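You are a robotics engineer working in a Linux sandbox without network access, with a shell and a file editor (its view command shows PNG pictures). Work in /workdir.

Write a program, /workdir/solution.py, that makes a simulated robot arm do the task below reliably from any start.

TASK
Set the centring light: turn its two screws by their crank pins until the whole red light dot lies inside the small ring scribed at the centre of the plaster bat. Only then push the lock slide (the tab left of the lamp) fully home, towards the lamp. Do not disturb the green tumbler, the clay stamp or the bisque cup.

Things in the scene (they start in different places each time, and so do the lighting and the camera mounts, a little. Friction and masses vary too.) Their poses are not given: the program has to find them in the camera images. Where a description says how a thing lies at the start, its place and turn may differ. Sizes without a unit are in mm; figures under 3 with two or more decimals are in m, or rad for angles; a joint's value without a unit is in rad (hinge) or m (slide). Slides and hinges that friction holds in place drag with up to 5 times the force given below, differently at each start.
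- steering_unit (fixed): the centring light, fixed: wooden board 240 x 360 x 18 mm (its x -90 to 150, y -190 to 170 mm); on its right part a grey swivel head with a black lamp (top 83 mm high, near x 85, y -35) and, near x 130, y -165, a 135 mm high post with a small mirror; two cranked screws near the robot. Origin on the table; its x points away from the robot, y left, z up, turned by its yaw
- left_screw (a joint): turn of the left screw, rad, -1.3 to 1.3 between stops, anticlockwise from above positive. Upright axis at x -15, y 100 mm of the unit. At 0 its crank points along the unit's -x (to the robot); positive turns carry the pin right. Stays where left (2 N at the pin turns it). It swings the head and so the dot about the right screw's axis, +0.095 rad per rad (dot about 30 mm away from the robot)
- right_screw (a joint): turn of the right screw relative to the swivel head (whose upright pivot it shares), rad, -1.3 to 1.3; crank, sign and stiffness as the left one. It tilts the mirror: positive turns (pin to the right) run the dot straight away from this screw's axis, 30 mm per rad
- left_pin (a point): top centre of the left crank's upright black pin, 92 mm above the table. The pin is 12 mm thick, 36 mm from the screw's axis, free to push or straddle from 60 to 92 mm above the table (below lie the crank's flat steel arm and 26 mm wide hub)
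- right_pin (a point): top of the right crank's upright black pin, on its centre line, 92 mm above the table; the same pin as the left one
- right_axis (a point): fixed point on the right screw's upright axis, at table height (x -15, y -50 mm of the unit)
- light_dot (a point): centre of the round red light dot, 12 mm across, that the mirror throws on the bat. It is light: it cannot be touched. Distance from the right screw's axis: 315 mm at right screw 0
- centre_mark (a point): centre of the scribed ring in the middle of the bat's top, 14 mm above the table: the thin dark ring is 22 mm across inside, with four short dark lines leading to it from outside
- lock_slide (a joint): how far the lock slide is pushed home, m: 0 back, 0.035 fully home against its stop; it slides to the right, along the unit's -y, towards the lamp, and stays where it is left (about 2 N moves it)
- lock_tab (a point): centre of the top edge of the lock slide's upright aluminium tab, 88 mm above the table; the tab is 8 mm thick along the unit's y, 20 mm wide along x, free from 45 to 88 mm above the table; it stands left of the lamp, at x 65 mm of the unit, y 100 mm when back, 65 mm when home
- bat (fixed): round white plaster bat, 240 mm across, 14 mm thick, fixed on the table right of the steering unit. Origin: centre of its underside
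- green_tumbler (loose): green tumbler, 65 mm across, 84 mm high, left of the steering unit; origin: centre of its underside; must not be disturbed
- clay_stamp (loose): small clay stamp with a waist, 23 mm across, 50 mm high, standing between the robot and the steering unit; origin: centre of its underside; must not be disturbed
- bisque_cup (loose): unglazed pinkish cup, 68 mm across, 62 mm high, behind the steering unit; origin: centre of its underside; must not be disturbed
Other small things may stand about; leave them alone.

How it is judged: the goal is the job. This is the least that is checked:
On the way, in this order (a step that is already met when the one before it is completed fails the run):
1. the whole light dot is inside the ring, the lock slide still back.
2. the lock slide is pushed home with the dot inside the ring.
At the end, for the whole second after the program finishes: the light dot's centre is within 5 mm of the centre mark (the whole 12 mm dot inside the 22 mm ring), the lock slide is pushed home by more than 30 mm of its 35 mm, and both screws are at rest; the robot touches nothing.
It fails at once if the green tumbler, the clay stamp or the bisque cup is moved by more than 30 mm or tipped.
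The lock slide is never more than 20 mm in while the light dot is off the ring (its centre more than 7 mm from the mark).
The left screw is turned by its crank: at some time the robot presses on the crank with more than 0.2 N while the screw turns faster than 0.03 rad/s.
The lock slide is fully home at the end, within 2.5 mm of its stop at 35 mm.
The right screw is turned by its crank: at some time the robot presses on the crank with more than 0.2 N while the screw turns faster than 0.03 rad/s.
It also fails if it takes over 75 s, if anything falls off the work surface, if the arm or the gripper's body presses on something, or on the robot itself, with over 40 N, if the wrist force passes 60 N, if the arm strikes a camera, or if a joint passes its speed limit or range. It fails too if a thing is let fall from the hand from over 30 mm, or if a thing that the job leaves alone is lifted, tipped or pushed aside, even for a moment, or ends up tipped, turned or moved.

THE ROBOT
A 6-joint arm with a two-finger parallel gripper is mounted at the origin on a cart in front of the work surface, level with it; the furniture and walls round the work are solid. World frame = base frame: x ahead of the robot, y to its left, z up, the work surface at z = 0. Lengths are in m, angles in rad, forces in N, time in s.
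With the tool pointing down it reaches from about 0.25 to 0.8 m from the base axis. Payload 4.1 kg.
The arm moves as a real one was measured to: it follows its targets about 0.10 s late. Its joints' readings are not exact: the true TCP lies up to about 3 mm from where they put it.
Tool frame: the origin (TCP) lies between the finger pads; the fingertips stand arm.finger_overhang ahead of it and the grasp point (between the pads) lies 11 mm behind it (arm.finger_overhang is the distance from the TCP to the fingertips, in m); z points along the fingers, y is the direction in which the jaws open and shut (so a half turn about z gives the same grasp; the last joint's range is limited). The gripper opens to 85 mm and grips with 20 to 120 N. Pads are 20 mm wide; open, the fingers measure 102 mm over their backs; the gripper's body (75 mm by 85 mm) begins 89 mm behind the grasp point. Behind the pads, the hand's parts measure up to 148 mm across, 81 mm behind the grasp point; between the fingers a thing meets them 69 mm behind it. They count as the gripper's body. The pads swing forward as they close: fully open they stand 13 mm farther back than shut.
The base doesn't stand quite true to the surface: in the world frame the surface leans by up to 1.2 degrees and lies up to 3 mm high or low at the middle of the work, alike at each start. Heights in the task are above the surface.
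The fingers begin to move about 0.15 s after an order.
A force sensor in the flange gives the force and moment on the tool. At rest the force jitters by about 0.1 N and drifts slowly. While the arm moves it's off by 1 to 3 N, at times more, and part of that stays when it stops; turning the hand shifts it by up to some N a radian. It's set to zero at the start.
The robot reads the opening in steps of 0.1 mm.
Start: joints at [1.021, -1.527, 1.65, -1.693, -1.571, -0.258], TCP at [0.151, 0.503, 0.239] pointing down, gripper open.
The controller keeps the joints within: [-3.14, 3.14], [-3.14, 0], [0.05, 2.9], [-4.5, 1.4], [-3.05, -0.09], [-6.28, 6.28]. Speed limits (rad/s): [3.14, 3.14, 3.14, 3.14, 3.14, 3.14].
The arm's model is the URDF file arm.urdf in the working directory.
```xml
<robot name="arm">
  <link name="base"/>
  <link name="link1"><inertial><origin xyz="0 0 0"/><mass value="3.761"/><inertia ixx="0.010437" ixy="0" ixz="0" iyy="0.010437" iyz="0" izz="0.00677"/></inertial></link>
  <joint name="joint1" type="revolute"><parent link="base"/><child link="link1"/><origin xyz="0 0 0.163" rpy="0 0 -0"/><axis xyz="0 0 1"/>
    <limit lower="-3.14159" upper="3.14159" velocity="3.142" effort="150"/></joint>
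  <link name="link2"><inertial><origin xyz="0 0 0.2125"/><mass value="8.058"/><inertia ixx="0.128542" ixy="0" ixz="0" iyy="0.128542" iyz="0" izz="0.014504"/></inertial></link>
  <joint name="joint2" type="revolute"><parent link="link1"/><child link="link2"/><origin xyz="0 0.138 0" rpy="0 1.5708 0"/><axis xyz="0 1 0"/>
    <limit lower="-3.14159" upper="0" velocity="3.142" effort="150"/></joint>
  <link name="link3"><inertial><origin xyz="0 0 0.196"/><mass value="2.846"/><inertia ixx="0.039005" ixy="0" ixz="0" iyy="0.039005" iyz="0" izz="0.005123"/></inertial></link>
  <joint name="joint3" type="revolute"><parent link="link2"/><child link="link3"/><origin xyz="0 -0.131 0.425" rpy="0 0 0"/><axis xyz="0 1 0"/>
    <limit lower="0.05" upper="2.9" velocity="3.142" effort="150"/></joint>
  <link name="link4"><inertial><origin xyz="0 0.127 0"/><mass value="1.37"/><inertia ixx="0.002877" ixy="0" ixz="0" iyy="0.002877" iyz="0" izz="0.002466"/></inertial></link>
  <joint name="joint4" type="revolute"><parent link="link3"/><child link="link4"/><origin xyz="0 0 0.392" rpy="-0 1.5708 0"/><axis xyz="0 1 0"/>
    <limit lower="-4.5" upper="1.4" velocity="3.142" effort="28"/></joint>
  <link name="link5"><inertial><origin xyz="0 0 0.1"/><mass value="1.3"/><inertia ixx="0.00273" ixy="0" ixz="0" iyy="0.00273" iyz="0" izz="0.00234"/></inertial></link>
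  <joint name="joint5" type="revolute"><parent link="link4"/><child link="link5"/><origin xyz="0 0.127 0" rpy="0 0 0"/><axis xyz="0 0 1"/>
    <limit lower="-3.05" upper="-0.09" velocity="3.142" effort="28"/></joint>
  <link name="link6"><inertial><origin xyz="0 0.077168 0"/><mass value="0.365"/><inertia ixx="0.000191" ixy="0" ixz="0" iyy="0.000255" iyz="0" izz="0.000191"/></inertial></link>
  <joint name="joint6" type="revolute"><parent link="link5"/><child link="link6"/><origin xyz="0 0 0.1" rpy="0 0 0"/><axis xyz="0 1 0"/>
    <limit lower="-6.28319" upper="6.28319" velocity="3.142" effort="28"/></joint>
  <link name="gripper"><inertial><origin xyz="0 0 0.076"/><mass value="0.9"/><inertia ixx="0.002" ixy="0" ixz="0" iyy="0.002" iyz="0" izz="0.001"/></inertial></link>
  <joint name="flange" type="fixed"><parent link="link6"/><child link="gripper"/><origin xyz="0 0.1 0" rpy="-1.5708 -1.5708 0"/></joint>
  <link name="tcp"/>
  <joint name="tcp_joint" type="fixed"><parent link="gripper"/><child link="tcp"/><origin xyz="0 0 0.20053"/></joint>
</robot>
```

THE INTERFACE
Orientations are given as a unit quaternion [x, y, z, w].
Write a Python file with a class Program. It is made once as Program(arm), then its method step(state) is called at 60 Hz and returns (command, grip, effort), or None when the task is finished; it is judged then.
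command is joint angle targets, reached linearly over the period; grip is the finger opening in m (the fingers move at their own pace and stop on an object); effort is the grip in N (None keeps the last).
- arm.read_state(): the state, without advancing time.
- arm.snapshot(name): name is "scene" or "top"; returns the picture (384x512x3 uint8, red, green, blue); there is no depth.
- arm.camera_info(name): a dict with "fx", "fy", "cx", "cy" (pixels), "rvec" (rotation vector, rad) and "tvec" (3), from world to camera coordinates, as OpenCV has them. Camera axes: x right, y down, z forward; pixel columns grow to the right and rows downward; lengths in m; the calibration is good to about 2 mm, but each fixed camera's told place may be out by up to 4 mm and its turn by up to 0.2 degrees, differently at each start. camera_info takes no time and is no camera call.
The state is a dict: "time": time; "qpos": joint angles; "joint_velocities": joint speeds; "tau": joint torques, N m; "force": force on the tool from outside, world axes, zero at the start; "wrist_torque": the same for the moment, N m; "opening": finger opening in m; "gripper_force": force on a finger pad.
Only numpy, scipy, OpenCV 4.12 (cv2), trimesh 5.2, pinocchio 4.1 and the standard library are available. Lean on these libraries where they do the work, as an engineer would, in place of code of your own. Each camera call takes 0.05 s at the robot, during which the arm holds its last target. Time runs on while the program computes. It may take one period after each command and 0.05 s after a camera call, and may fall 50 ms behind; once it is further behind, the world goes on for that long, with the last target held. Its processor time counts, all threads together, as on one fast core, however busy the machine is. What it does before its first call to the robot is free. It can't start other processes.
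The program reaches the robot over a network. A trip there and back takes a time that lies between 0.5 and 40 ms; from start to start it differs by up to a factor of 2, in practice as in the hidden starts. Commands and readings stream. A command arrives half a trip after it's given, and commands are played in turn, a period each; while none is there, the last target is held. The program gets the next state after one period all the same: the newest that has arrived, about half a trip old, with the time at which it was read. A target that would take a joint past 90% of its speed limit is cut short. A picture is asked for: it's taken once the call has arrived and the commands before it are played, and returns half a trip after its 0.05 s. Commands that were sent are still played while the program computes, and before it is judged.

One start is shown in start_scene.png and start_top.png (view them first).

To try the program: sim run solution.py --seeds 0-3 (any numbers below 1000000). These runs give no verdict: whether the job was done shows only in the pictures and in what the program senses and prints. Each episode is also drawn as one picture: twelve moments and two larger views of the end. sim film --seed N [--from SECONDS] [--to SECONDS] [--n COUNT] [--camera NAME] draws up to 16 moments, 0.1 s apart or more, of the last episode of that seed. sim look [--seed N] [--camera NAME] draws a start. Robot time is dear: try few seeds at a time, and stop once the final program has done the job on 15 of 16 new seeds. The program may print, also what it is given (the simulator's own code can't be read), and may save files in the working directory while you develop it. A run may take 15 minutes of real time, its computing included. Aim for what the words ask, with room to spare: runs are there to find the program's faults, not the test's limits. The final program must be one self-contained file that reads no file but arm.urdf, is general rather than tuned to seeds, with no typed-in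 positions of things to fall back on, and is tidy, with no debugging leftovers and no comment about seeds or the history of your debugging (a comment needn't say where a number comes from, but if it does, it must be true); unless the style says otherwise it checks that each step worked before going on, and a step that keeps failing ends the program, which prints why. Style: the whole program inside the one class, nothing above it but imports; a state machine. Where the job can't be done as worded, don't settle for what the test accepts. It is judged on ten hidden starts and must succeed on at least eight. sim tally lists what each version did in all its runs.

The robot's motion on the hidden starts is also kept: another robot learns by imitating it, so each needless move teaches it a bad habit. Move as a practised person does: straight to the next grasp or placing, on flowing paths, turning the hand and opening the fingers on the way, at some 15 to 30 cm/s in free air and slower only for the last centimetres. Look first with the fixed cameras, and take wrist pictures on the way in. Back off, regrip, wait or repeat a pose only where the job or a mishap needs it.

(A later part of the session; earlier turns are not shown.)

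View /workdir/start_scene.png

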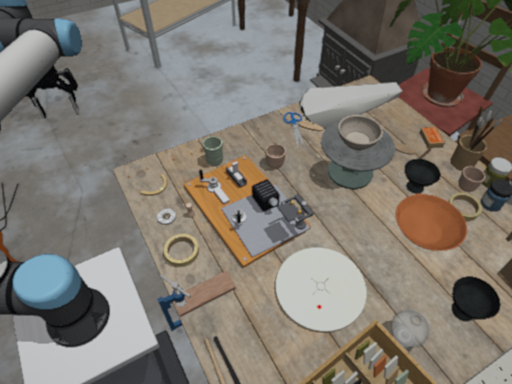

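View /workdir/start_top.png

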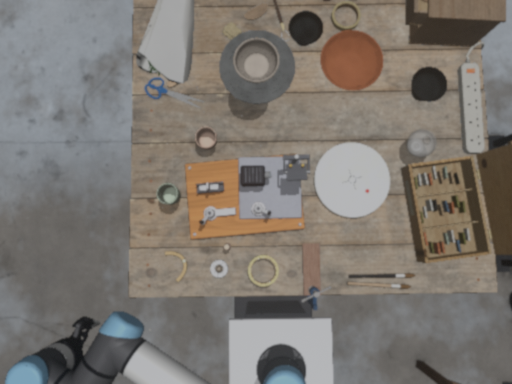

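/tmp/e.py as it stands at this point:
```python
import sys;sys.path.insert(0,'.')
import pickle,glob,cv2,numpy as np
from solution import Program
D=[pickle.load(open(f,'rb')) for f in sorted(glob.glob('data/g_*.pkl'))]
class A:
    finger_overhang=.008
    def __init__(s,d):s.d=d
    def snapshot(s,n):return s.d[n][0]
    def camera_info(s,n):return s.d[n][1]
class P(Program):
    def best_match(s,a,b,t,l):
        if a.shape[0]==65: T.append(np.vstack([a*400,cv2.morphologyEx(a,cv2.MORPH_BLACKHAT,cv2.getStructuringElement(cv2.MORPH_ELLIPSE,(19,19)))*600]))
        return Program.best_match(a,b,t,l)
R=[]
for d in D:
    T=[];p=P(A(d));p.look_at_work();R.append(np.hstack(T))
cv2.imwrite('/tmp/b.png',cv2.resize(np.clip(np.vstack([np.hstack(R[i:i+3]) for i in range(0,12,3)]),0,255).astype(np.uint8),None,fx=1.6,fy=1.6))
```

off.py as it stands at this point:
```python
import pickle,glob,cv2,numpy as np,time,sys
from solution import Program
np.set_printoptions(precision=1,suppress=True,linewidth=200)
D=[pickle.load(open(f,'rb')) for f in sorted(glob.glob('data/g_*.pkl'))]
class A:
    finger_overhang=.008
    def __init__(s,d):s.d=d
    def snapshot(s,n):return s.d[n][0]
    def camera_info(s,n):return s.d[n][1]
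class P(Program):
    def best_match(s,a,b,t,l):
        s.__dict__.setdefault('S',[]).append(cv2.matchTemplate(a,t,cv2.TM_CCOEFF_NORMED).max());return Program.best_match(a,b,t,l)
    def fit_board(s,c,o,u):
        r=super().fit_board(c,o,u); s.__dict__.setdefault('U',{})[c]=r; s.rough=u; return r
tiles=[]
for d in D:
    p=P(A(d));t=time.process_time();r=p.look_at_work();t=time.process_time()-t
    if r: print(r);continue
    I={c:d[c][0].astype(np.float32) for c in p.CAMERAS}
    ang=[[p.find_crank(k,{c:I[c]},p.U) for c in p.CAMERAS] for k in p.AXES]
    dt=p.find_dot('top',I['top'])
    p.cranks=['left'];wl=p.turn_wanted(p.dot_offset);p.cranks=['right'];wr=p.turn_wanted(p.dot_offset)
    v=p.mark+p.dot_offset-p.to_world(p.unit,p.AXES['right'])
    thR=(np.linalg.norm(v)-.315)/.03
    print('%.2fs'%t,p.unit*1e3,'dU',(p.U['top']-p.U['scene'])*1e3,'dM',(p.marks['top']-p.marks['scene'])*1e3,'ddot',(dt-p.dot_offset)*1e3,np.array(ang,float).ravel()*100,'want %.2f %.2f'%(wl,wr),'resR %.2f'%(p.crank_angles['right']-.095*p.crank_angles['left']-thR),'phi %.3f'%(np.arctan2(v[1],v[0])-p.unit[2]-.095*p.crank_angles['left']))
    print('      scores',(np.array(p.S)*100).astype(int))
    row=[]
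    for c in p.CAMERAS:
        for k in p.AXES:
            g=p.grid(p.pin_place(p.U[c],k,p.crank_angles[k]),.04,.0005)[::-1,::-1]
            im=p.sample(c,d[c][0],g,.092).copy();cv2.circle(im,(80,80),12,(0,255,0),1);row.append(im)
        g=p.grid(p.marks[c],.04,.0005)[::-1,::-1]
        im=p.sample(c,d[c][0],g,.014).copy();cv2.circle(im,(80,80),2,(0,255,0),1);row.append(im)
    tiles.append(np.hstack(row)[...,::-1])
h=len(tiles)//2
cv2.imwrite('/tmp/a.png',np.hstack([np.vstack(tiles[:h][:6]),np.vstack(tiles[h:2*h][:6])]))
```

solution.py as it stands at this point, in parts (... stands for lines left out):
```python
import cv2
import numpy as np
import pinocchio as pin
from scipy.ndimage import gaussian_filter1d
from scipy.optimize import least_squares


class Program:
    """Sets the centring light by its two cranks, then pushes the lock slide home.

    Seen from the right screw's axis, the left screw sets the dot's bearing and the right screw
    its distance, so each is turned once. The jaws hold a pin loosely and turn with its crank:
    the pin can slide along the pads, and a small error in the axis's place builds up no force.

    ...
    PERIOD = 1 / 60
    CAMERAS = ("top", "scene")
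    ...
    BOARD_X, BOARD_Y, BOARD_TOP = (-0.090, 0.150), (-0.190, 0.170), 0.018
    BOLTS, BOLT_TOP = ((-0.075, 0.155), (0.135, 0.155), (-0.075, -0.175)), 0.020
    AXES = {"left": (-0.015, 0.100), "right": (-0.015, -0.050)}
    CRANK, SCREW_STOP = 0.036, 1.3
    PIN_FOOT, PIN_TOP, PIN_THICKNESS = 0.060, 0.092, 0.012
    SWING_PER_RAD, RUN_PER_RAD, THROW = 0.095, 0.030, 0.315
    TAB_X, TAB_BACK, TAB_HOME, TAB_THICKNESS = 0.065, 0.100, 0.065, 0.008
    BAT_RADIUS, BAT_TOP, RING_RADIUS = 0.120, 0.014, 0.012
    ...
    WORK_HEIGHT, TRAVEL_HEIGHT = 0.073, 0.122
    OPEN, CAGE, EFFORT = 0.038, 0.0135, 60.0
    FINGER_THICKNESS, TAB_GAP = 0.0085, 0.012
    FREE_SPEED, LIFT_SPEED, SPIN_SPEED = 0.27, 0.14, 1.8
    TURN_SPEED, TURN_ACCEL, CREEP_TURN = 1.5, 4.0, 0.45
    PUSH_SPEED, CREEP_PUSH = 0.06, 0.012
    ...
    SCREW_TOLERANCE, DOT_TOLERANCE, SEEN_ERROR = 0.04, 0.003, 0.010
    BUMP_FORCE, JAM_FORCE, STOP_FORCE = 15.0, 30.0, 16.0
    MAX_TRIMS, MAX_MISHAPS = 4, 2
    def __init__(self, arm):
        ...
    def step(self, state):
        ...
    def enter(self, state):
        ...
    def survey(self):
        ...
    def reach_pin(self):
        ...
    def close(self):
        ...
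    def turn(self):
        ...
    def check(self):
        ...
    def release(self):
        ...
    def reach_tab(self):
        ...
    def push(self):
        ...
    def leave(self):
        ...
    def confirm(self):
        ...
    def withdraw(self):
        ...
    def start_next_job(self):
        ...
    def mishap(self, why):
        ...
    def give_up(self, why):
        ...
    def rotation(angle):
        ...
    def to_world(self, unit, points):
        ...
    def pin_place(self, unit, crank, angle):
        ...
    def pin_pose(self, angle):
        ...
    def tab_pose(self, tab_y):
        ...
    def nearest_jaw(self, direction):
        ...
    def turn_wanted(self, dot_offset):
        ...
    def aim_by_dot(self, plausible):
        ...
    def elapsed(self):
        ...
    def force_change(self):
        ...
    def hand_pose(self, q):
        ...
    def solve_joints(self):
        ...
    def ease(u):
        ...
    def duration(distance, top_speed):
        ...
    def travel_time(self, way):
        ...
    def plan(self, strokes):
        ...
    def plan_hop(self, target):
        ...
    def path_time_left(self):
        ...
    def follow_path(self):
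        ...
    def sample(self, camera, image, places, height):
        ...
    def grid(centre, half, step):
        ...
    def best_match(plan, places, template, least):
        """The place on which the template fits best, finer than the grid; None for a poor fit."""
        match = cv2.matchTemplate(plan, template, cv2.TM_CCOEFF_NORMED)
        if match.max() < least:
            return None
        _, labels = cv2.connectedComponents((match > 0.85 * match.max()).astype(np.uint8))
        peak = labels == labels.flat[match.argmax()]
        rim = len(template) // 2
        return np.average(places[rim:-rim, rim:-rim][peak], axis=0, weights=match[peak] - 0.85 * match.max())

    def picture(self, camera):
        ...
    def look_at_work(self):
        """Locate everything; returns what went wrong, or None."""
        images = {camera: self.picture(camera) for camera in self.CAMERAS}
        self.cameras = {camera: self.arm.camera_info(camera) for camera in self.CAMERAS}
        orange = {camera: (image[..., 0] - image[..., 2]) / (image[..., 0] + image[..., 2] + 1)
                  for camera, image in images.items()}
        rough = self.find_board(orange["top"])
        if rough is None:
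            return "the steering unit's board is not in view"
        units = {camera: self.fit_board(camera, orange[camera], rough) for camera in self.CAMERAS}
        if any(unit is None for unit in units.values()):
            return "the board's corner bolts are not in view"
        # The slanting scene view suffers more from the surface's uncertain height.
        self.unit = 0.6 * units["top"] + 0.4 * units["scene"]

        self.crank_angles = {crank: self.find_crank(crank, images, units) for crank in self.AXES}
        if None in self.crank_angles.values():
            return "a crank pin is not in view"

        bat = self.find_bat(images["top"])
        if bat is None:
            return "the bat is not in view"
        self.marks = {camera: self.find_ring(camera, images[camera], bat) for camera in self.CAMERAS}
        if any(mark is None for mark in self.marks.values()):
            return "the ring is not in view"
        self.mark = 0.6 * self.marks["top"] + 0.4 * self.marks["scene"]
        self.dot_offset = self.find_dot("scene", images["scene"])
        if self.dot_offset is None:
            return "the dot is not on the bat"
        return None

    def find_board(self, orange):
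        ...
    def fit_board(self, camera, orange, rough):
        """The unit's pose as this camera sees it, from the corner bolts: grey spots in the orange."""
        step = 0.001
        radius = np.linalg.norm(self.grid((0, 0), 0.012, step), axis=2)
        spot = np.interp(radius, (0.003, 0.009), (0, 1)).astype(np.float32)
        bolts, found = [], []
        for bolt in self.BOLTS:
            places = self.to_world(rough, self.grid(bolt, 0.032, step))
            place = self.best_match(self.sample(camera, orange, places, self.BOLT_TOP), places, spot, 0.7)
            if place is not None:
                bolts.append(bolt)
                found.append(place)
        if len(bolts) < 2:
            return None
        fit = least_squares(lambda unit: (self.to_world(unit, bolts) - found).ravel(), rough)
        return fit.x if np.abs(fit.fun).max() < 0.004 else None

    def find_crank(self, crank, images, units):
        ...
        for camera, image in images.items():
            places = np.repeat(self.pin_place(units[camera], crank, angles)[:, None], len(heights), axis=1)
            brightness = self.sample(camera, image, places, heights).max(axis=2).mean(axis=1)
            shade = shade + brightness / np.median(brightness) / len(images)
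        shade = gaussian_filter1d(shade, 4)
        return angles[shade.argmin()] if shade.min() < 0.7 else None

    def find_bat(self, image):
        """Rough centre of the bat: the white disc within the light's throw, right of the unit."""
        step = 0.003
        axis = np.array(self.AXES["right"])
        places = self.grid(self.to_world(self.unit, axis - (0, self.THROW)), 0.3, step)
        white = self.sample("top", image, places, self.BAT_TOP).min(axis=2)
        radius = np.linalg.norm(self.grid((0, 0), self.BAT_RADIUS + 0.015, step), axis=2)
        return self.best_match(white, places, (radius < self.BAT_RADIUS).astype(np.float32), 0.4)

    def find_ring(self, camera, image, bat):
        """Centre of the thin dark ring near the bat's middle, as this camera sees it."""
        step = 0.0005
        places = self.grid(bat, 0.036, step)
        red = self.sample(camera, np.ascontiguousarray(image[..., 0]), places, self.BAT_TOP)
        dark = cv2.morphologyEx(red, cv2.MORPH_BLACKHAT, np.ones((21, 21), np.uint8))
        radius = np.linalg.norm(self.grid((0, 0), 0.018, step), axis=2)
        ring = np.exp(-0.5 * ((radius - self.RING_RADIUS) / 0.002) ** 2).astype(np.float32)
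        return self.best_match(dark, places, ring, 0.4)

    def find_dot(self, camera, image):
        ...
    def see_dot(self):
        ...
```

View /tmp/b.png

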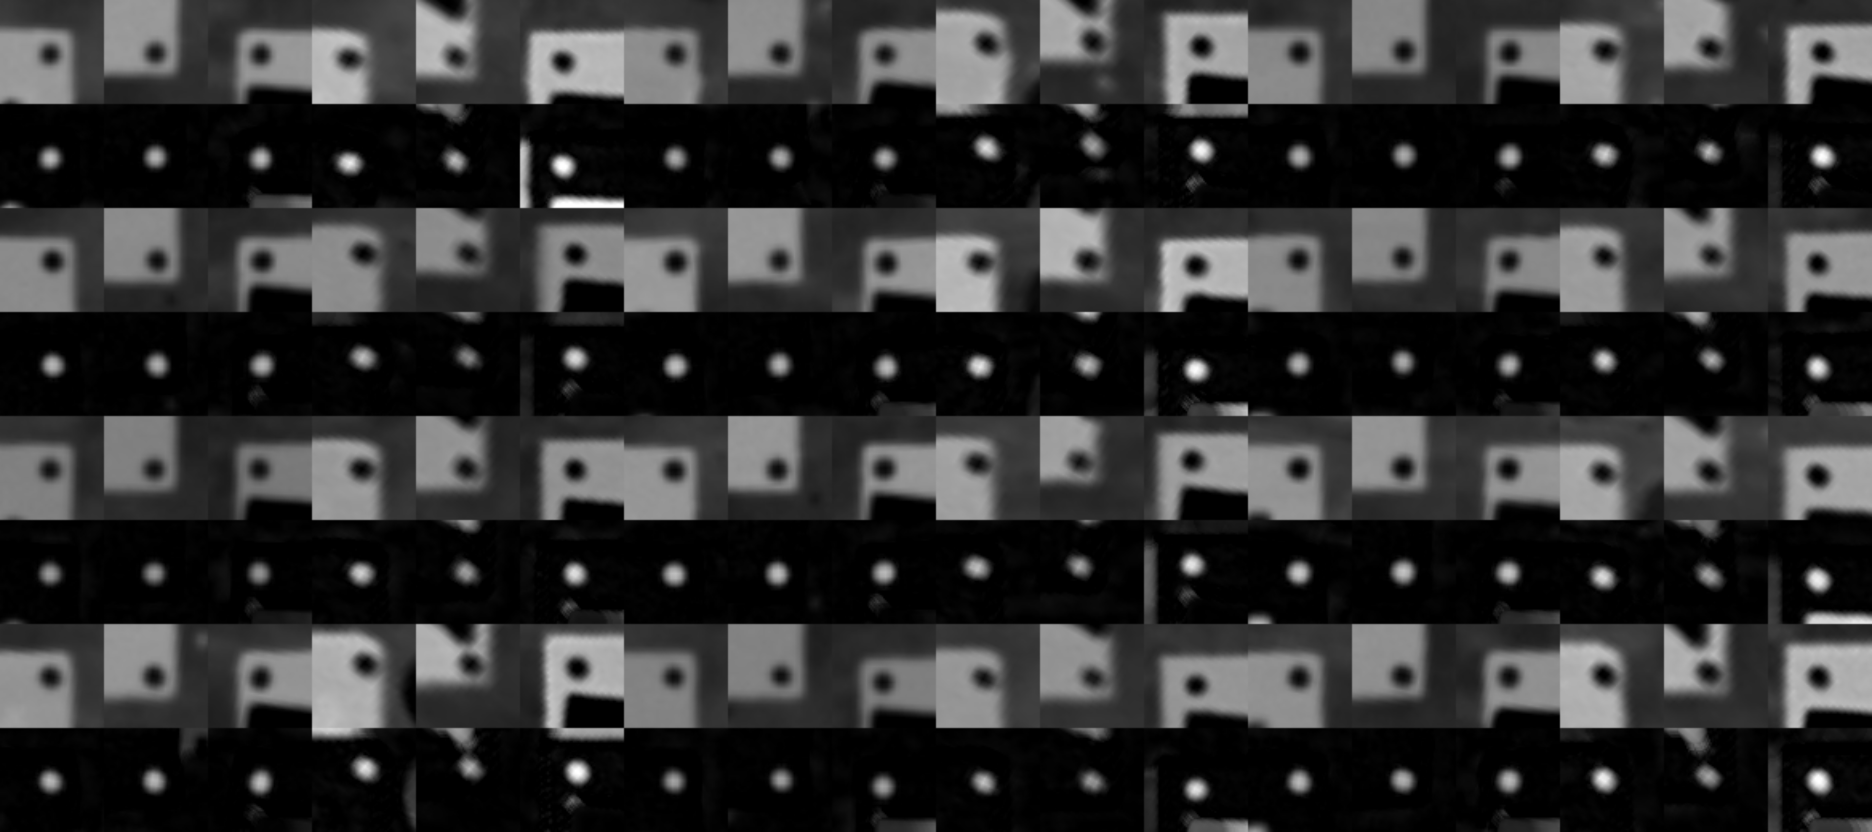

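```bash
cd /workdir; cat > /tmp/p.py <<'E'
s=open('solution.py').read()
s=s.replace('''        match = cv2.matchTemplate(plan, template, cv2.TM_CCOEFF_NORMED)
        if match.max() < least:
''','''        match = cv2.matchTemplate(plan, template, cv2.TM_CCOEFF)
        if cv2.matchTemplate(plan, template, cv2.TM_CCOEFF_NORMED).flat[match.argmax()] < least:
''')
s=s.replace("(0.003, 0.009), (0, 1)).astype(np.float32)\n","(0.003, 0.009), (1, 0)).astype(np.float32)\n        disc = cv2.getStructuringElement(cv2.MORPH_ELLIPSE, (19, 19))\n")
s=s.replace('''            place = self.best_match(self.sample(camera, orange, places, self.BOLT_TOP), places, spot, 0.7)
''','''            plan = self.sample(camera, orange, places, self.BOLT_TOP)
            place = self.best_match(cv2.morphologyEx(plan, cv2.MORPH_BLACKHAT, disc), places, spot, 0.8)
''')
s=s.replace('''        bat = self.find_bat(images["top"])
        if bat is None:
            return "the bat is not in view"
        self.marks = {camera: self.find_ring(camera, images[camera], bat) for camera in self.CAMERAS}
''','''        self.marks = {camera: self.find_ring(camera, images[camera]) for camera in self.CAMERAS}
''').replace('"the ring is not in view"','"the bat and its ring are not in view"')
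s=s.replace("def find_bat(self, image)","def find_bat(self, camera, image)").replace('white = self.sample("top",','white = self.sample(camera,')
s=s.replace("def find_ring(self, camera, image, bat)","def find_ring(self, camera, image)").replace('''        step = 0.0005
        places = self.grid(bat, 0.036, step)''','''        bat = self.find_bat(camera, image)
        if bat is None:
            return None
        step = 0.0005
        places = self.grid(bat, 0.026, step)''').replace("places, ring, 0.4)","places, ring, 0.3)")
open('solution.py','w').write(s)
s=open('off.py').read()
s=s.replace("print('      scores',(np.array(p.S)*100).astype(int))","print('      scores',(np.array(p.S)*100).astype(int),[(p.find_bat(c,I[c])-p.marks[c])*1e3 for c in p.CAMERAS])")
open('off.py','w').write(s)
E
python3 /tmp/p.py; python3 off.py
cat > mk.sh <<'E'
# builds a logging copy of the solution
sed 's/^class Program:/class Base:/' solution.py > dbg.py
cat >> dbg.py <<'X'

import pickle,time
class Program(Base):
    def __init__(s,arm):
        super().__init__(arm); s.log=[]; s.pics=[]; s.ev=[]
    def picture(s,c):
        im=super().picture(c); s.pics.append((s.now['time'],c,im.astype(np.uint8))); return im
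    def see_dot(s):
        r=super().see_dot()
        s.ev.append('%.2f %s dot=%s%s'%(s.now['time'],s.state.__name__,(s.dot_offset*1e3).round(1),' want=%.3f'%s.turn_wanted(s.dot_offset) if s.cranks else '')); return r
    def step(s,st):
        n=s.state.__name__
        r=super().step(st)
        s.log.append((st,n,s.pose.copy(),s.grip))
        if r is None:
            s.picture('top')
            f='data/r_%d.pkl'%time.time_ns()
            pickle.dump(dict(log=s.log,pics=s.pics,cams=s.cameras,unit=s.unit,marks=s.marks),open(f,'wb'))
            print(f); print(' | '.join(s.ev))
        return r
X
E
sh mk.sh; sim run dbg.py --seeds 0
```

```text
0.07s [581.7 137.5  22.3] dU [-3.5  7.1 -3.3] dM [-4.4  3.5] ddot [-0.9  0.2] [-81. -83.  68.  74.] want 1.01 -1.09 resR 0.02 phi -1.427
      scores [99 99 98 97 97 98 96 64 95 69] [array([0.5, 0.3]), array([ 1.3, -0.6])]
0.07s [520.7 198.6 215.6] dU [ 6.3  0.5 -3.2] dM [ 5.2 -3.6] ddot [-0.3 -0.4] [-97. -96.  87.  84.] want 1.61 -1.47 resR 0.03 phi -1.431
      scores [99 99 98 97 96 98 88 54 86 53] [array([0.3, 0.4]), array([-0.1,  2.8])]
the board's corner bolts are not in view
0.06s [581.2 170.3  33.9] dU [4.6 0.6 0.1] dM [ 3.2 -2. ] ddot [0.2 0.1] [-115. -117.   64.   64.] want 2.08 -1.43 resR 0.01 phi -1.428
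      scores [99 99 99 97 96 98 94 75 94 72] [array([-0.4, -0.5]), array([-0.8,  1.4])]
0.07s [ 591.   150.6 -111.8] dU [-0.5  3.  -4.7] dM [-3.   0.1] ddot [-1.  0.] [-91. -90.  70.  71.] want 0.79 -1.08 resR 0.05 phi -1.429
      scores [99 98 98 98 96 99 95 73 95 77] [array([0.9, 0.5]), array([0.5, 1. ])]
0.06s [559.3  98.8 121.7] dU [-0.1  2.7 -9.2] dM [-4.3 -0.5] ddot [0.1 0.3] [-85. -86. 103. 105.] want 1.37 -1.32 resR -0.01 phi -1.428
      scores [99 99 99 99 97 98 95 68 95 74] [array([0.7, 0.7]), array([0.1, 0.5])]
0.06s [533.6 154.1  76. ] dU [ 0.2 -0.5 -0.2] dM [-0.9 -3.9] ddot [-0.4 -0.6] [-85. -90.  61.  63.] want 1.93 -1.08 resR -0.01 phi -1.429
      scores [99 99 99 98 97 99 95 74 94 68] [array([0.8, 0.7]), array([1.5, 2.5])]
0.07s [568.7 172.3 -73. ] dU [5.2 4.5 3.4] dM [4.7 0.4] ddot [-0.2 -1.1] [-104. -110.   63.   66.] want 1.33 -1.50 resR 0.07 phi -1.427
      scores [99 98 99 97 97 98 95 79 95 61] [array([1.1, 1.1]), array([0.4, 3.4])]
0.06s [494.4 174.9 133.4] dU [-3.7  2.9 -3.4] dM [-5.  -2.2] ddot [-1.2  0.5] [-77. -69.  71.  67.] want 1.60 -0.87 resR 0.02 phi -1.428
      scores [98 98 99 98 95 98 95 50 96 58] [array([-0.8,  0.9]), array([0.3, 0.7])]
0.07s [575.1 203.8 191.8] dU [ 7.6 -1.1 -3.7] dM [ 6.1 -2.6] ddot [-1.2 -0.9] [-100. -104.   92.   96.] want 1.82 -1.78 resR 0.00 phi -1.428
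      scores [99 99 98 98 94 98 95 74 92 70] [array([0.5, 1.4]), array([1.6, 4.1])]
0.07s [531.6 150.6  11.2] dU [-1.2  0.5 -1.3] dM [-1.5 -1.9] ddot [-1.  -0.2] [-107. -108.  100.  100.] want 1.44 -1.01 resR 0.02 phi -1.426
      scores [99 99 98 97 97 99 95 65 94 72] [array([-0.2, -0.5]), array([ 0.1, -1. ])]
0.07s [531.5 139.6 206.3] dU [ 0.3  3.5 -2.8] dM [-1.6  0.2] ddot [ 0.1 -1.3] [-73. -68.  70.  68.] want 0.79 -1.63 resR 0.03 phi -1.428
      scores [99 99 99 98 96 98 89 67 88 60] [array([3.8, 0.4]), array([2.1, 1.5])]
seed 0: ran (14.62 s)
  peaks (forces smoothed over 0.04 s; joint_speed as a share of its limit): {'wrist_N': 17.4, 'joint_speed': 0.51}
  printed:
    Done: the dot is 0.7 mm from the mark and the lock slide is home.
    data/r_1799219378673929129.pkl
    4.84 turn dot=[  6.4 -43. ] want=0.156 | 5.42 check dot=[ 11.8 -41.6] want=-0.018 | 8.56 turn dot=[ 1.1 -1.5] want=-0.056 | 8.93 check dot=[0.3 0.6] want=0.018 | 10.82 reach_tab dot=[0.3 0.6] | 13.18 confirm dot=[0.3 0.6]
seed 0 drawn, picture: /workdir/pics/film_13_0.png
1 run
```

View /workdir/pics/film_13_0.png

```bash
cd /workdir; cat > /tmp/e.py <<'E'
import sys;sys.path.insert(0,'.')
import pickle,glob,cv2,numpy as np,solution
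from solution import Program
D=[pickle.load(open(f,'rb')) for f in sorted(glob.glob('data/g_*.pkl'))]
class A:
    finger_overhang=.008
    def __init__(s,d):s.d=d
    def snapshot(s,n):return s.d[n][0]
    def camera_info(s,n):return s.d[n][1]
ls=solution.least_squares
def w(*a,**k):
    r=ls(*a,**k);print(a[1],r.x,(r.fun*1e3).round(1),r.status,r.nfev);return r
solution.least_squares=w
for d in D[1:4]:
    p=Program(A(d));print(p.look_at_work())
E
python3 /tmp/e.py
cat > lg.py <<'E'
import pickle,sys,glob,numpy as np
from solution import Program
np.set_printoptions(precision=1,suppress=True,linewidth=200)
class A: finger_overhang=.008
p=Program(A())
d=pickle.load(open(sys.argv[1],'rb'));k=int(sys.argv[2])
for i,(st,n,pose,g) in enumerate(d['log']):
    p.pose=pose;h=p.hand_pose(st['qpos'])
    if i%k==0:print('%.2f %-9s'%(st['time'],n),pose*1e3,(h-pose)*1e3,'F',st['force'],'op %.1f gf %.1f'%(st['opening']*1e3,st['gripper_force']))
E
python3 lg.py $(ls data/r_*|tail -1) 5
```

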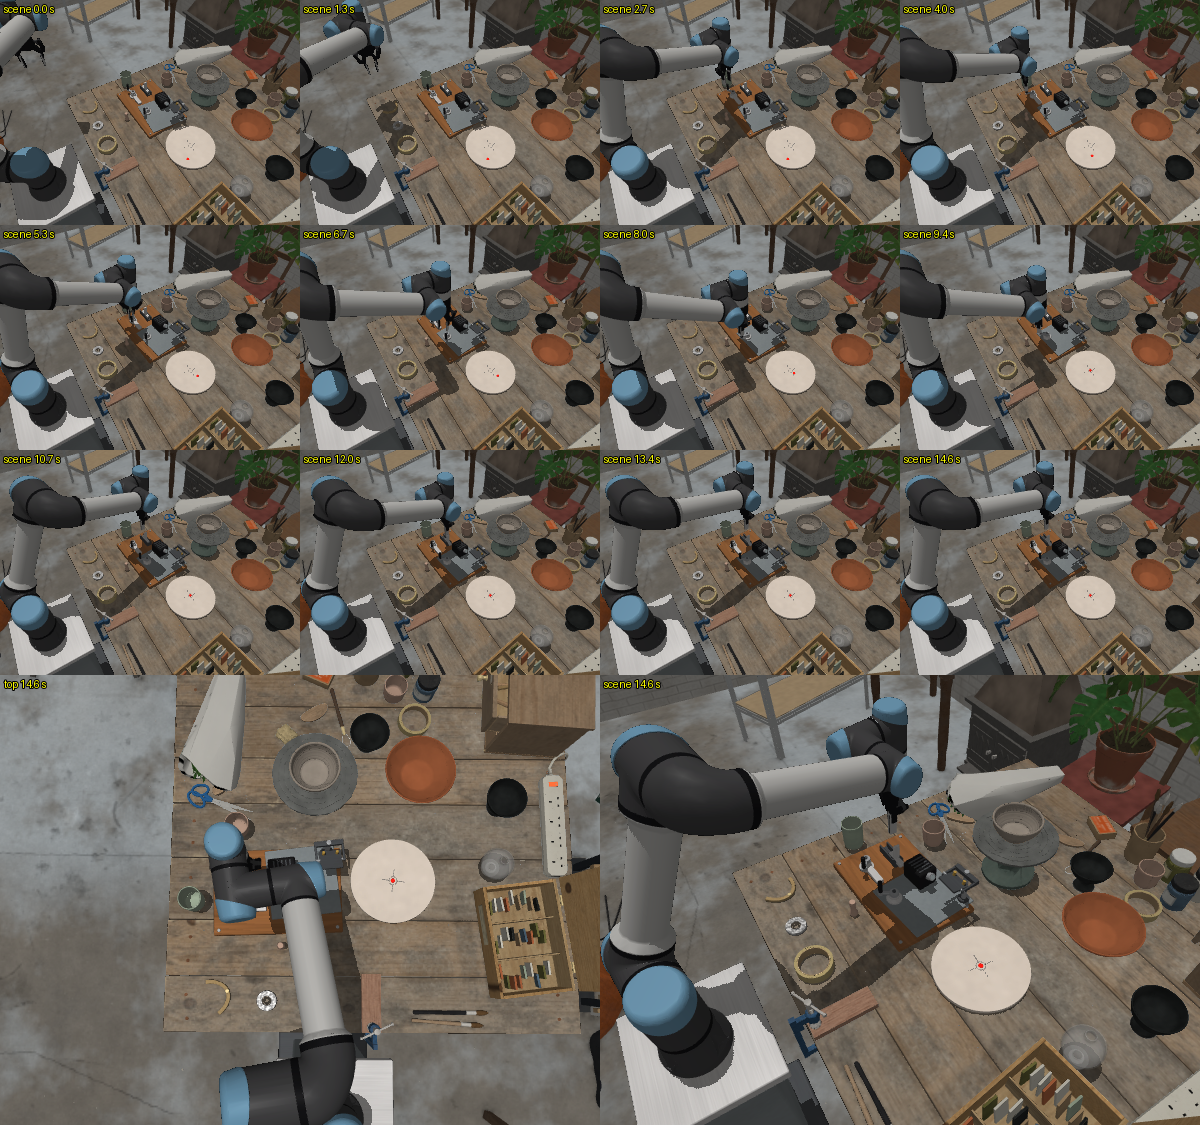

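```text
[0.52188748 0.19819099 0.21336874] [0.52322728 0.19877435 0.21433256] [-0.2  0.4  0.1  0.   0.1 -0.4] 1 3
[0.52188748 0.19819099 0.21336874] [0.51695227 0.19830666 0.21757799] [-0.7  1.4  0.9  1.3 -0.1 -2.7] 1 4
None
[ 0.5154999  0.1929999 -0.       ] [0.51568434 0.19337019 0.00060295] [-0.3  0.5  0.5  0.4 -0.2 -0.8] 1 3
[ 0.5154999  0.1929999 -0.       ] [0.51453444 0.19068412 0.00093645] [-0.3  2.2  1.4  1.8 -1.1 -4. ] 1 4
the board's corner bolts are not in view
[0.58236853 0.16961988 0.03388548] [0.58306384 0.17055718 0.0339638 ] [-0.1  0.4  0.1  0.1 -0.  -0.4] 1 3
[0.58236853 0.16961988 0.03388548] [0.57850354 0.16999231 0.03384218] [ 0.1  0.9  0.2  0.6 -0.4 -1.6] 1 3
None
0.00 survey    [ 151.   502.8  231.1 -291.8] [0. 0. 0. 0.] F [0. 0. 0.] op 85.4 gf 0.0
0.21 reach_pin [ 151.2  502.7  231.1 -291.5] [-0.2  0.1  0.1 -0.3] F [-0.   0.   0.1] op 85.4 gf 0.0
0.29 reach_pin [ 152.4  502.1  230.8 -289.3] [-1.2  0.6  0.3 -2.4] F [ 0.1 -0.4 -0.2] op 85.4 gf 0.0
0.38 reach_pin [ 155.4  500.6  229.9 -283.5] [-3.6  1.8  1.  -6.6] F [-0.6  0.2  0.3] op 74.5 gf 0.0
0.46 reach_pin [ 161.   497.7  228.4 -272.9] [ -7.    3.6   2.  -12.9] F [-1.  -0.1 -0.1] op 62.0 gf 0.0
0.54 reach_pin [ 169.7  493.3  226.  -256.6] [-11.3   5.8   3.1 -20.8] F [-1.3  0.4 -0.6] op 49.5 gf 0.0
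0.62 reach_pin [ 181.5  487.3  222.7 -234.3] [-15.9   8.1   4.4 -29.4] F [-1.6  0.6 -0.1] op 38.5 gf 0.0
0.71 reach_pin [ 196.3  479.8  218.7 -206.4] [-20.5  10.5   5.7 -37.9] F [-2.2  0.3  0.3] op 38.0 gf 0.0
0.79 reach_pin [ 213.7  471.   213.9 -173.7] [-24.4  12.5   6.8 -45.4] F [-1.6  1.1 -0.3] op 38.0 gf 0.0
0.88 reach_pin [ 232.8  461.4  208.6 -137.7] [-27.5  14.1   7.6 -51.2] F [-1.6  0.7 -0.3] op 38.0 gf 0.0
0.96 reach_pin [ 252.7  451.3  203.1 -100.1] [-29.2  15.    8.1 -54.7] F [-2.2  0.1 -0.2] op 38.0 gf 0.0
1.04 reach_pin [272.8 441.1 197.6 -62.2] [-29.8  15.3   8.3 -56. ] F [-1.6  0.9  0.6] op 38.0 gf 0.0
1.12 reach_pin [292.9 430.9 192.1 -24.4] [-29.9  15.4   8.3 -56.4] F [-1.7  0.8  0. ] op 38.0 gf 0.0
1.21 reach_pin [312.9 420.7 186.5  13.4] [-29.9  15.4   8.3 -56.5] F [-1.2  1.  -0.4] op 38.0 gf 0.0
1.29 reach_pin [333.  410.6 181.   51.3] [-29.9  15.4   8.3 -56.6] F [-3.  -0.4 -0.1] op 38.0 gf 0.0
1.38 reach_pin [353.1 400.4 175.5  89.1] [-29.9  15.4   8.3 -56.6] F [-2.3  1.2 -1.1] op 38.0 gf 0.0
1.46 reach_pin [373.1 390.2 169.9 126.9] [-29.9  15.4   8.3 -56.6] F [-2.4 -0.1 -0.8] op 38.0 gf 0.0
1.54 reach_pin [393.2 380.1 164.4 164.8] [-29.9  15.4   8.3 -56.6] F [-3.   0.7 -0.3] op 38.0 gf 0.0
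1.62 reach_pin [413.3 369.9 158.9 202.6] [-29.9  15.4   8.3 -56.6] F [-2.8  1.   0.9] op 38.0 gf 0.0
1.71 reach_pin [433.3 359.7 153.3 240.4] [-29.9  15.4   8.3 -56.6] F [-2.6  0.3 -0.2] op 38.0 gf 0.0
1.79 reach_pin [453.4 349.5 147.8 278.3] [-29.9  15.4   8.3 -56.6] F [-4.1  0.5 -0.6] op 38.0 gf 0.0
1.88 reach_pin [473.1 339.5 142.4 315.5] [-29.6  15.2   8.3 -56. ] F [-3.4 -0.  -0.1] op 38.0 gf 0.0
1.96 reach_pin [491.6 330.2 137.3 350.3] [-28.2  14.5   7.9 -53.4] F [-3.  -0.9 -0.3] op 38.0 gf 0.0
2.04 reach_pin [508.  321.9 132.8 381.2] [-25.6  13.1   7.1 -48.5] F [-3.  -0.2 -0.5] op 38.0 gf 0.0
2.12 reach_pin [521.7 314.9 129.  407. ] [-21.8  11.2   6.  -41.7] F [-4.5 -0.4 -0.4] op 38.0 gf 0.0
2.21 reach_pin [532.2 309.6 126.1 426.9] [-17.4   8.9   4.8 -33.5] F [-5.5 -0.4 -0.1] op 38.0 gf 0.0
2.29 reach_pin [539.6 305.8 124.  440.8] [-12.8   6.5   3.4 -24.8] F [-3.8 -0.  -0.1] op 38.0 gf 0.0
2.38 reach_pin [544.2 303.5 121.8 449.4] [ -8.4   4.2   3.2 -16.5] F [-4.7 -1.1 -0.3] op 38.0 gf 0.0
2.46 reach_pin [546.4 302.4 115.5 453.5] [-4.5  2.3  7.4 -9.3] F [-3.9 -0.6  0.1] op 38.0 gf 0.0
2.54 reach_pin [547.  302.1 106.2 454.7] [-1.7  0.9 12.3 -4.1] F [-5.  -0.9  0.8] op 38.0 gf 0.0
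2.62 reach_pin [547.  302.1  96.9 454.8] [-0.3  0.2 13.8 -1.3] F [-4.1 -1.2  0.2] op 38.0 gf 0.0
2.71 reach_pin [547.  302.1  87.6 454.8] [-0.   0.  13.9 -0.3] F [-4.5 -0.5 -0.4] op 38.0 gf 0.0
2.79 reach_pin [547.  302.1  78.7 454.8] [ 0.   0.  13.5 -0.1] F [-4.2 -0.3 -0.1] op 38.0 gf 0.0
2.88 reach_pin [547.  302.1  73.7 454.8] [-0.  -0.   9.3 -0. ] F [-4.1 -1.  -0.5] op 38.0 gf 0.0
2.96 reach_pin [547.  302.1  73.  454.8] [-0.2 -0.1  3.2 -0. ] F [-4.3 -0.4 -0.3] op 38.0 gf 0.0
3.04 close     [547.  302.1  73.  454.8] [-0.2 -0.1  0.5 -0. ] F [-4.3 -0.4 -0.4] op 36.6 gf 0.0
3.12 close     [547.  302.1  73.  454.8] [-0.1 -0.  -0.  -0. ] F [-3.8 -0.4 -0.4] op 24.6 gf 0.0
3.21 turn      [547.  302.1  73.  455.9] [ 0.2  0.2  0.1 -1. ] F [-2.7  1.8 -0.8] op 14.0 gf 1.1
3.29 turn      [546.3 301.7  73.  478.1] [  0.8   0.6   0.1 -22.4] F [-3.1  1.4 -0.4] op 13.5 gf 1.0
3.38 turn      [544.7 300.8  73.  528.1] [  2.    1.3   0.1 -59. ] F [-3.2  0.9 -0.4] op 13.5 gf 1.0
3.46 turn      [542.4 299.3  73.  605.9] [  3.2   2.1   0.1 -99.5] F [-3.2  1.7  0.2] op 13.5 gf 1.1
3.54 turn      [539.4 297.   73.  711.4] [   4.2    3.2    0.  -140.8] F [-2.7  0.6 -1.8] op 13.5 gf 1.2
3.62 turn      [536.2 293.9  73.  835.9] [   4.8    4.4    0.  -173.4] F [-3.3 -0.4 -2.1] op 13.5 gf 1.2
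3.71 turn      [533.3 290.4  73.  960.9] [   4.6    5.1    0.  -183.9] F [-3.  -1.7 -1.6] op 13.5 gf 1.2
3.79 turn      [ 531.   286.5   73.  1085.9] [   4.     5.5    0.1 -186.3] F [-3.1 -2.3 -1. ] op 13.5 gf 1.2
3.88 turn      [ 529.2  282.4   73.  1210.9] [   3.3    6.     0.1 -186.8] F [-3.  -1.8 -0.7] op 13.5 gf 1.1
3.96 turn      [ 527.8  278.1   73.  1335.9] [   2.6    6.4    0.2 -186.8] F [-4.2 -2.1 -0.4] op 13.5 gf 1.1
4.04 turn      [ 527.1  273.7   73.  1460.9] [   1.8    6.7    0.2 -186.8] F [-4.5 -2.7  0.4] op 13.5 gf 1.1
4.12 turn      [ 526.9  269.2   73.  1585.9] [   0.9    6.9    0.2 -186.8] F [-4.7 -4.3 -0.1] op 13.5 gf 1.1
4.21 turn      [ 527.2  264.7   73.  1710.9] [   0.1    6.9    0.2 -186.8] F [-4.4 -3.9  0.3] op 13.5 gf 1.1
4.29 turn      [ 528.1  260.3   73.  1835.9] [  -0.8    6.9    0.2 -186.7] F [-5.7 -4.   0.2] op 13.5 gf 1.1
4.38 turn      [ 529.6  256.1   73.  1960.9] [  -1.6    6.7    0.2 -186.7] F [-6.1 -4.   0.8] op 13.5 gf 1.1
4.46 turn      [ 531.5  252.    73.  2085.9] [  -2.5    6.5    0.2 -186.7] F [-5.  -5.   0.4] op 13.5 gf 1.1
4.54 turn      [ 533.7  248.6   73.  2198.3] [  -3.     5.8    0.2 -174.1] F [-5.4 -5.1  0.2] op 13.5 gf 1.1
4.62 turn      [ 535.6  246.2   73.  2282. ] [  -2.8    4.4    0.2 -140.1] F [-5.3 -7.2  0.6] op 13.5 gf 1.1
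4.71 turn      [ 536.9  244.8   73.  2336.8] [ -2.2   3.    0.1 -98.9] F [-5.6 -7.7  1.2] op 13.5 gf 1.0
4.79 turn      [ 537.9  243.8   73.  2374.3] [ -1.6   2.    0.1 -67.7] F [-5.8 -7.9  0.2] op 13.5 gf 0.9
4.94 turn      [ 538.9  242.9   73.  2411.8] [ -0.9   1.1   0.1 -34.3] F [-5.  -8.   0.6] op 13.5 gf 0.8
5.03 turn      [ 539.9  242.    73.  2449.3] [ -1.4   1.5   0.1 -50.3] F [-5.5 -8.1  0.2] op 13.5 gf 0.8
5.11 turn      [ 540.9  241.2   73.  2486.8] [ -1.6   1.5   0.1 -54.6] F [-5.9 -8.4  0.4] op 13.5 gf 0.9
5.19 turn      [ 541.9  240.5   73.  2519. ] [ -1.5   1.4   0.1 -50.3] F [-5.4 -9.2  0.8] op 13.5 gf 0.8
5.28 check     [ 542.   240.4   73.  2523.5] [ -0.6   0.7   0.1 -20.6] F [-5.  -9.1  0.6] op 13.5 gf 0.8
5.36 check     [ 542.   240.4   73.  2523.5] [-0.2  0.3  0.1 -4.7] F [-4.9 -8.6  0.8] op 13.5 gf 0.8
5.51 release   [ 542.   240.4   73.  2523.5] [-0.   0.3  0.1 -0.1] F [-4.9 -8.8  0.6] op 13.5 gf 0.8
5.59 release   [ 542.   240.4   73.  2523.5] [-0.   0.2  0.   0.1] F [-5.2 -8.8  0.3] op 13.5 gf 0.8
5.67 release   [ 542.   240.4   73.  2523.5] [-0.   0.2  0.1  0.2] F [ -4.2 -10.4  -0. ] op 15.0 gf 0.0
5.76 reach_pin [ 542.   240.4   74.  2523.5] [-0.  0. -1.  0.] F [ -4.1 -10.9  -0.3] op 27.0 gf 0.0
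5.84 reach_pin [ 542.   240.4   81.8 2523.5] [-0.1 -0.  -8.3  0. ] F [ -3.7 -11.   -1. ] op 37.6 gf 0.0
5.92 reach_pin [ 542.   240.4   93.4 2523.5] [ -0.3  -0.1 -15.4  -0. ] F [ -3.7 -11.   -1. ] op 38.0 gf 0.0
6.01 reach_pin [ 542.   238.8  105.1 2520.5] [ -0.1   1.5 -17.3   3. ] F [ -4.1 -10.2  -0.5] op 38.0 gf 0.0
6.09 reach_pin [ 541.8  228.9  116.3 2501.1] [  0.2  10.7 -17.   20.7] F [-3.7 -9.6 -0.9] op 38.0 gf 0.0
6.17 reach_pin [ 541.5  209.4  121.7 2463.2] [  0.4  24.1 -11.   46.7] F [-4.6 -9.2  1.2] op 38.0 gf 0.0
6.26 reach_pin [ 541.2  187.   122.  2419.4] [ 0.7 31.7 -3.  61.5] F [ -5.2 -10.    1.1] op 38.0 gf 0.0
6.34 reach_pin [ 540.8  164.5  122.  2375.5] [ 0.8 33.4 -0.3 65.1] F [ -4.9 -10.5   0.4] op 38.0 gf 0.0
6.42 reach_pin [ 540.5  142.   122.  2331.7] [ 0.7 33.6  0.  65.6] F [ -5.8 -10.2  -0.8] op 38.0 gf 0.0
6.51 reach_pin [ 540.2  119.9  120.9 2288.6] [ 0.7 33.2  1.2 64.8] F [ -6.7 -10.6  -0.5] op 38.0 gf 0.0
6.59 reach_pin [ 539.9  103.7  115.1 2257.1] [ 0.7 27.1  6.4 53. ] F [ -5.6 -10.9  -0.1] op 38.0 gf 0.0
6.67 reach_pin [ 539.8   97.7  106.  2245.4] [ 0.6 14.1 11.9 27.8] F [ -5.5 -11.4   1.1] op 38.0 gf 0.0
6.76 reach_pin [ 539.8   97.4   96.7 2244.8] [ 0.3  3.7 13.7  7.5] F [ -6.  -11.4   0.6] op 38.0 gf 0.0
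6.84 reach_pin [ 539.8   97.4   87.3 2244.8] [ 0.1  0.5 13.9  1.1] F [ -5.4 -10.4   0.1] op 38.0 gf 0.0
6.92 reach_pin [ 539.8   97.4   78.5 2244.8] [ 0.1  0.  13.5  0.1] F [-6.  -9.5  0.5] op 38.0 gf 0.0
7.01 reach_pin [ 539.8   97.4   73.6 2244.8] [ 0.  -0.   9.2 -0. ] F [ -5.6 -10.4  -0.2] op 38.0 gf 0.0
7.09 reach_pin [ 539.8   97.4   73.  2244.8] [-0.2 -0.   3.1 -0. ] F [-6.  -9.4 -0.5] op 38.0 gf 0.0
7.17 close     [ 539.8   97.4   73.  2244.8] [-0.2 -0.   0.5 -0. ] F [-5.7 -9.4 -0.2] op 36.6 gf 0.0
7.26 close     [ 539.8   97.4   73.  2244.8] [-0.  -0.1  0.  -0. ] F [ -5.2 -14.6   1.9] op 24.6 gf 1.7
7.34 turn      [ 539.8   97.4   73.  2243.7] [ 0.1 -0.5  0.1  0.8] F [ -5.4 -13.4   0.2] op 14.0 gf 1.2
7.42 turn      [ 539.3   98.    73.  2221.4] [ 0.5 -1.   0.  22.2] F [ -5.6 -12.6   0.1] op 13.5 gf 1.0
7.51 turn      [ 538.3   99.5   73.  2171.4] [ 1.3 -2.1  0.  58.9] F [ -5.3 -12.    0.1] op 13.5 gf 1.1
7.59 turn      [ 536.8  101.9   73.  2093.7] [ 2.  -3.4  0.  99.3] F [ -5.2 -12.4  -0.3] op 13.5 gf 1.1
7.67 turn      [ 535.   105.2   73.  1988.1] [  2.5  -4.9   0.  140.5] F [ -6.3 -12.3  -0.2] op 13.5 gf 1.2
7.76 turn      [ 533.5  109.4   73.  1863.7] [  2.4  -6.2   0.  173.1] F [ -6.3 -11.9   0.1] op 13.5 gf 1.3
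7.84 turn      [ 532.5  113.8   73.  1738.7] [  1.8  -6.8  -0.  183.5] F [ -6.7 -11.7  -0.1] op 13.5 gf 1.4
7.92 turn      [ 532.   118.3   73.  1613.7] [  0.9  -7.   -0.1 185.9] F [ -8.3 -10.5  -0.1] op 13.5 gf 1.5
8.01 turn      [ 532.1  122.8   73.  1488.7] [  0.   -7.1  -0.1 186.4] F [ -9.3 -10.8  -0.7] op 13.5 gf 1.5
8.09 turn      [ 532.7  127.2   73.  1363.7] [ -0.9  -7.   -0.2 186.6] F [-10.   -8.9   0.1] op 13.5 gf 1.5
8.18 turn      [ 533.9  131.6   73.  1238.7] [ -1.8  -6.9  -0.2 186.7] F [-11.   -7.9  -0.3] op 13.5 gf 1.6
8.26 turn      [ 535.4  135.2   73.  1129.5] [ -2.4  -6.1  -0.2 171.1] F [-9.8 -7.5 -0.5] op 13.5 gf 1.6
8.34 turn      [ 536.7  137.8   73.  1049. ] [ -2.5  -4.6  -0.3 135.8] F [-11.   -6.5   0.4] op 13.5 gf 1.5
8.43 turn      [537.7 139.4  73.  997.5] [-2.1 -3.1 -0.3 94.2] F [-10.4  -5.3  -0.3] op 13.5 gf 1.4
8.51 turn      [538.5 140.5  73.  960. ] [-1.7 -2.1 -0.3 66.1] F [-10.1  -3.3  -0.9] op 13.5 gf 1.3
8.66 turn      [539.2 141.5  73.  923.3] [-1.1 -1.  -0.3 33.5] F [-9.9 -4.1 -1.1] op 13.5 gf 1.2
8.74 check     [539.5 141.9  73.  910.1] [-1.  -0.8 -0.3 26. ] F [-9.6 -3.6 -0.6] op 13.5 gf 1.2
8.82 check     [539.5 141.9  73.  910.1] [-0.6 -0.2 -0.3  7. ] F [-9.9 -3.  -1.1] op 13.5 gf 1.2
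8.91 check     [539.5 141.9  73.  910.1] [-0.5 -0.  -0.3  1.6] F [-9.9 -3.2 -0.6] op 13.5 gf 1.2
9.06 release   [539.5 141.9  73.  910.1] [-0.4 -0.  -0.3  0.1] F [-10.   -3.   -0.8] op 13.5 gf 1.2
9.14 release   [539.5 141.9  73.  910.1] [-0.4  0.  -0.3  0.1] F [-10.   -2.9  -0.5] op 13.5 gf 1.1
9.22 reach_tab [539.5 141.9  73.1 910.1] [-0.1  0.  -0.2  0. ] F [-6.7 -3.2  0. ] op 22.0 gf 0.0
9.31 reach_tab [539.5 141.9  77.8 910.1] [-0.1  0.  -4.7  0. ] F [-6.7 -3.3 -0.1] op 34.4 gf 0.0
9.39 reach_tab [539.5 141.9  88.8 910.1] [ -0.2  -0.  -13.3  -0. ] F [-7.  -2.5 -1.4] op 38.0 gf 0.0
9.47 reach_tab [539.6 142.1 100.4 910.9] [ -0.3  -0.2 -16.9  -0.8] F [-5.8 -3.1 -0.7] op 38.0 gf 0.0
9.56 reach_tab [541.7 145.2 112.1 924.6] [ -2.1  -3.1 -17.4 -13.9] F [-6.3 -2.8 -0.5] op 38.0 gf 0.0
9.64 reach_tab [547.9 154.5 120.6 966.7] [ -7.1 -10.8 -14.3 -48. ] F [-5.9 -4.8  0.2] op 38.0 gf 0.0
9.72 reach_tab [ 558.2  170.2  122.  1037.1] [-12.9 -20.   -5.6 -88.9] F [-7.4 -4.3  0.1] op 38.0 gf 0.0
9.81 reach_tab [ 570.5  188.9  122.  1120.4] [ -16.7  -26.1   -0.7 -115.6] F [-7.3 -4.5  0.7] op 29.6 gf 0.0
9.89 reach_tab [ 583.   207.6  122.  1204.6] [ -18.   -27.9    0.2 -123.7] F [-8.3 -4.2 -0.1] op 17.1 gf 0.0
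9.97 reach_tab [ 595.4  226.4  122.  1288.7] [ -18.3  -28.2    0.2 -125.4] F [-8.6 -3.6 -0.3] op 4.6 gf 0.0
10.06 reach_tab [ 607.8  245.2  122.  1372.8] [ -18.3  -28.2    0.2 -125.7] F [-6.5 -3.4  0. ] op 0.0 gf 0.0
10.14 reach_tab [ 620.2  263.9  122.  1456.8] [ -18.3  -28.2    0.2 -125.6] F [-7.3 -4.4 -1.1] op 0.0 gf 0.0
10.22 reach_tab [ 631.3  280.8  121.5 1532.4] [ -17.1  -26.3    0.6 -117.2] F [-8.5 -4.7  0.2] op 0.0 gf 0.0
10.31 reach_tab [ 638.7  292.   117.  1582.5] [-12.7 -19.7   4.9 -88.1] F [-7.1 -6.3  0.3] op 0.0 gf 0.0
10.39 reach_tab [ 641.7  296.5  108.3 1602.6] [ -6.6 -10.3  10.9 -46.9] F [-6.5 -4.8 -0.1] op 0.0 gf 0.0
10.47 reach_tab [ 642.   297.    99.  1604.8] [ -1.9  -3.   13.4 -14.9] F [-6.2 -5.5  0.7] op 0.0 gf 0.0
10.56 reach_tab [ 642.   297.    89.7 1604.8] [-0.4 -0.5 13.8 -3.1] F [-6.8 -6.2  0.5] op 0.0 gf 0.0
10.64 reach_tab [ 642.   297.    80.5 1604.8] [-0.1 -0.  13.7 -0.6] F [-6.8 -7.8  0.1] op 0.0 gf 0.0
10.72 reach_tab [ 642.   297.    74.4 1604.8] [-0.   0.  10.6 -0.1] F [-7.1 -6.9  0.2] op 0.0 gf 0.0
10.81 reach_tab [ 642.   297.    73.  1604.8] [-0.1 -0.   4.3 -0. ] F [-7.4 -7.  -0.4] op 0.0 gf 0.0
10.96 push      [ 642.   296.1   73.  1604.8] [-0.1  0.8  0.  -0. ] F [-7.1 -6.4 -0.4] op 0.0 gf 0.0
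11.04 push      [ 642.1  293.2   73.  1604.8] [-0.1  3.3 -0.   0. ] F [-7.2 -6.1  0. ] op 0.0 gf 0.0
11.12 push      [ 642.3  288.5   73.  1604.8] [-0.2  6.1 -0.   0.2] F [-7.5 -6.4 -0.2] op 0.0 gf 0.0
11.21 push      [ 642.4  283.5   73.  1604.8] [-0.3  7.3 -0.1  0.2] F [-7.5 -5.7 -0.7] op 0.0 gf 0.0
11.29 push      [ 642.6  278.5   73.  1604.8] [-0.3  7.5 -0.   0.1] F [-7.9 -6.6 -0.4] op 0.0 gf 0.0
11.38 push      [ 642.8  273.5   73.  1604.8] [-0.3  7.5 -0.   0. ] F [-7.4 -6.8 -0.2] op 0.0 gf 0.0
11.46 push      [ 642.9  268.5   73.  1604.8] [-0.3  8.4  0.1  0.6] F [-5.7  1.  -1.3] op -0.0 gf 3.7
11.54 push      [ 643.1  263.5   73.  1604.8] [-0.3  8.5  0.1  0.8] F [-6.1  1.1 -0.9] op -0.0 gf 3.7
11.62 push      [ 643.3  258.9   73.  1604.8] [-0.3  8.2  0.1  0.8] F [-6.8  1.1  0.4] op -0.0 gf 3.7
11.71 push      [ 643.4  255.8   73.  1604.8] [-0.2  6.4  0.2  0.8] F [-6.3  0.8  0.5] op -0.0 gf 3.7
11.79 push      [ 643.4  253.9   73.  1604.8] [-0.1  4.5  0.3  0.7] F [-6.1  0.8  0.4] op -0.0 gf 3.7
11.88 push      [ 643.5  252.7   73.  1604.8] [-0.   3.2  0.3  0.6] F [-6.4  0.5  0.7] op -0.0 gf 3.6
11.96 push      [ 643.5  251.7   73.  1604.8] [-0.   2.7  0.3  0.7] F [-5.6  0.9  0.9] op -0.0 gf 3.6
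12.04 push      [ 643.6  250.7   73.  1604.8] [-0.   2.6  0.3  0.7] F [-6.3  0.7  1. ] op -0.0 gf 3.6
12.12 push      [ 643.6  249.7   73.  1604.8] [-0.   2.5  0.3  0.8] F [-6.   0.7  1.3] op -0.0 gf 3.6
12.21 push      [ 643.6  248.7   73.  1604.8] [-0.   2.5  0.3  0.8] F [-6.6  0.8  1.5] op -0.0 gf 3.6
12.29 push      [ 643.7  247.7   73.  1604.8] [-0.   2.6  0.3  0.8] F [-6.8  1.2  1.4] op -0.0 gf 3.6
12.38 push      [ 643.7  246.7   73.  1604.8] [-0.   2.9  0.3  1. ] F [-6.5  5.7  0.8] op -0.0 gf 5.7
12.46 leave     [ 643.7  246.2   73.  1604.8] [-0.1  3.   0.3  1.4] F [-6.1  9.5  0.3] op -0.0 gf 7.7
12.54 leave     [ 643.6  248.6   73.  1604.8] [-0.   0.2  0.4  1.7] F [-5.1 11.7 -0.2] op -0.0 gf 9.0
12.62 leave     [ 643.5  252.8   73.1 1604.8] [ 0.1 -3.1  0.2  1.5] F [-5.7  5.3  0.6] op -0.0 gf 5.8
12.71 leave     [ 643.4  256.    77.2 1604.8] [ 0.2 -4.5 -3.9  0.6] F [-7.  -7.  -0.1] op -0.0 gf 0.0
12.79 leave     [ 643.4  256.1   87.5 1604.8] [ -0.2  -1.6 -12.3   0.2] F [-7.  -5.7 -1.6] op 0.0 gf 0.0
12.88 leave     [ 643.4  256.1   98.6 1604.8] [ -0.2  -0.3 -16.1   0.2] F [-7.6 -6.4 -0.8] op 0.0 gf 0.0
12.96 leave     [ 643.4  256.1  109.7 1604.8] [ -0.1  -0.  -16.7   0.1] F [-6.8 -6.8  0.2] op 0.0 gf 0.0
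13.04 leave     [ 643.4  256.1  119.2 1604.8] [  0.   0. -15.   0.] F [-6.8 -6.8  0.1] op 0.0 gf 0.0
13.12 leave     [ 643.4  256.1  122.  1604.8] [ 0.1  0.  -7.4  0. ] F [-7.5 -6.7  1.1] op 0.0 gf 0.0
```

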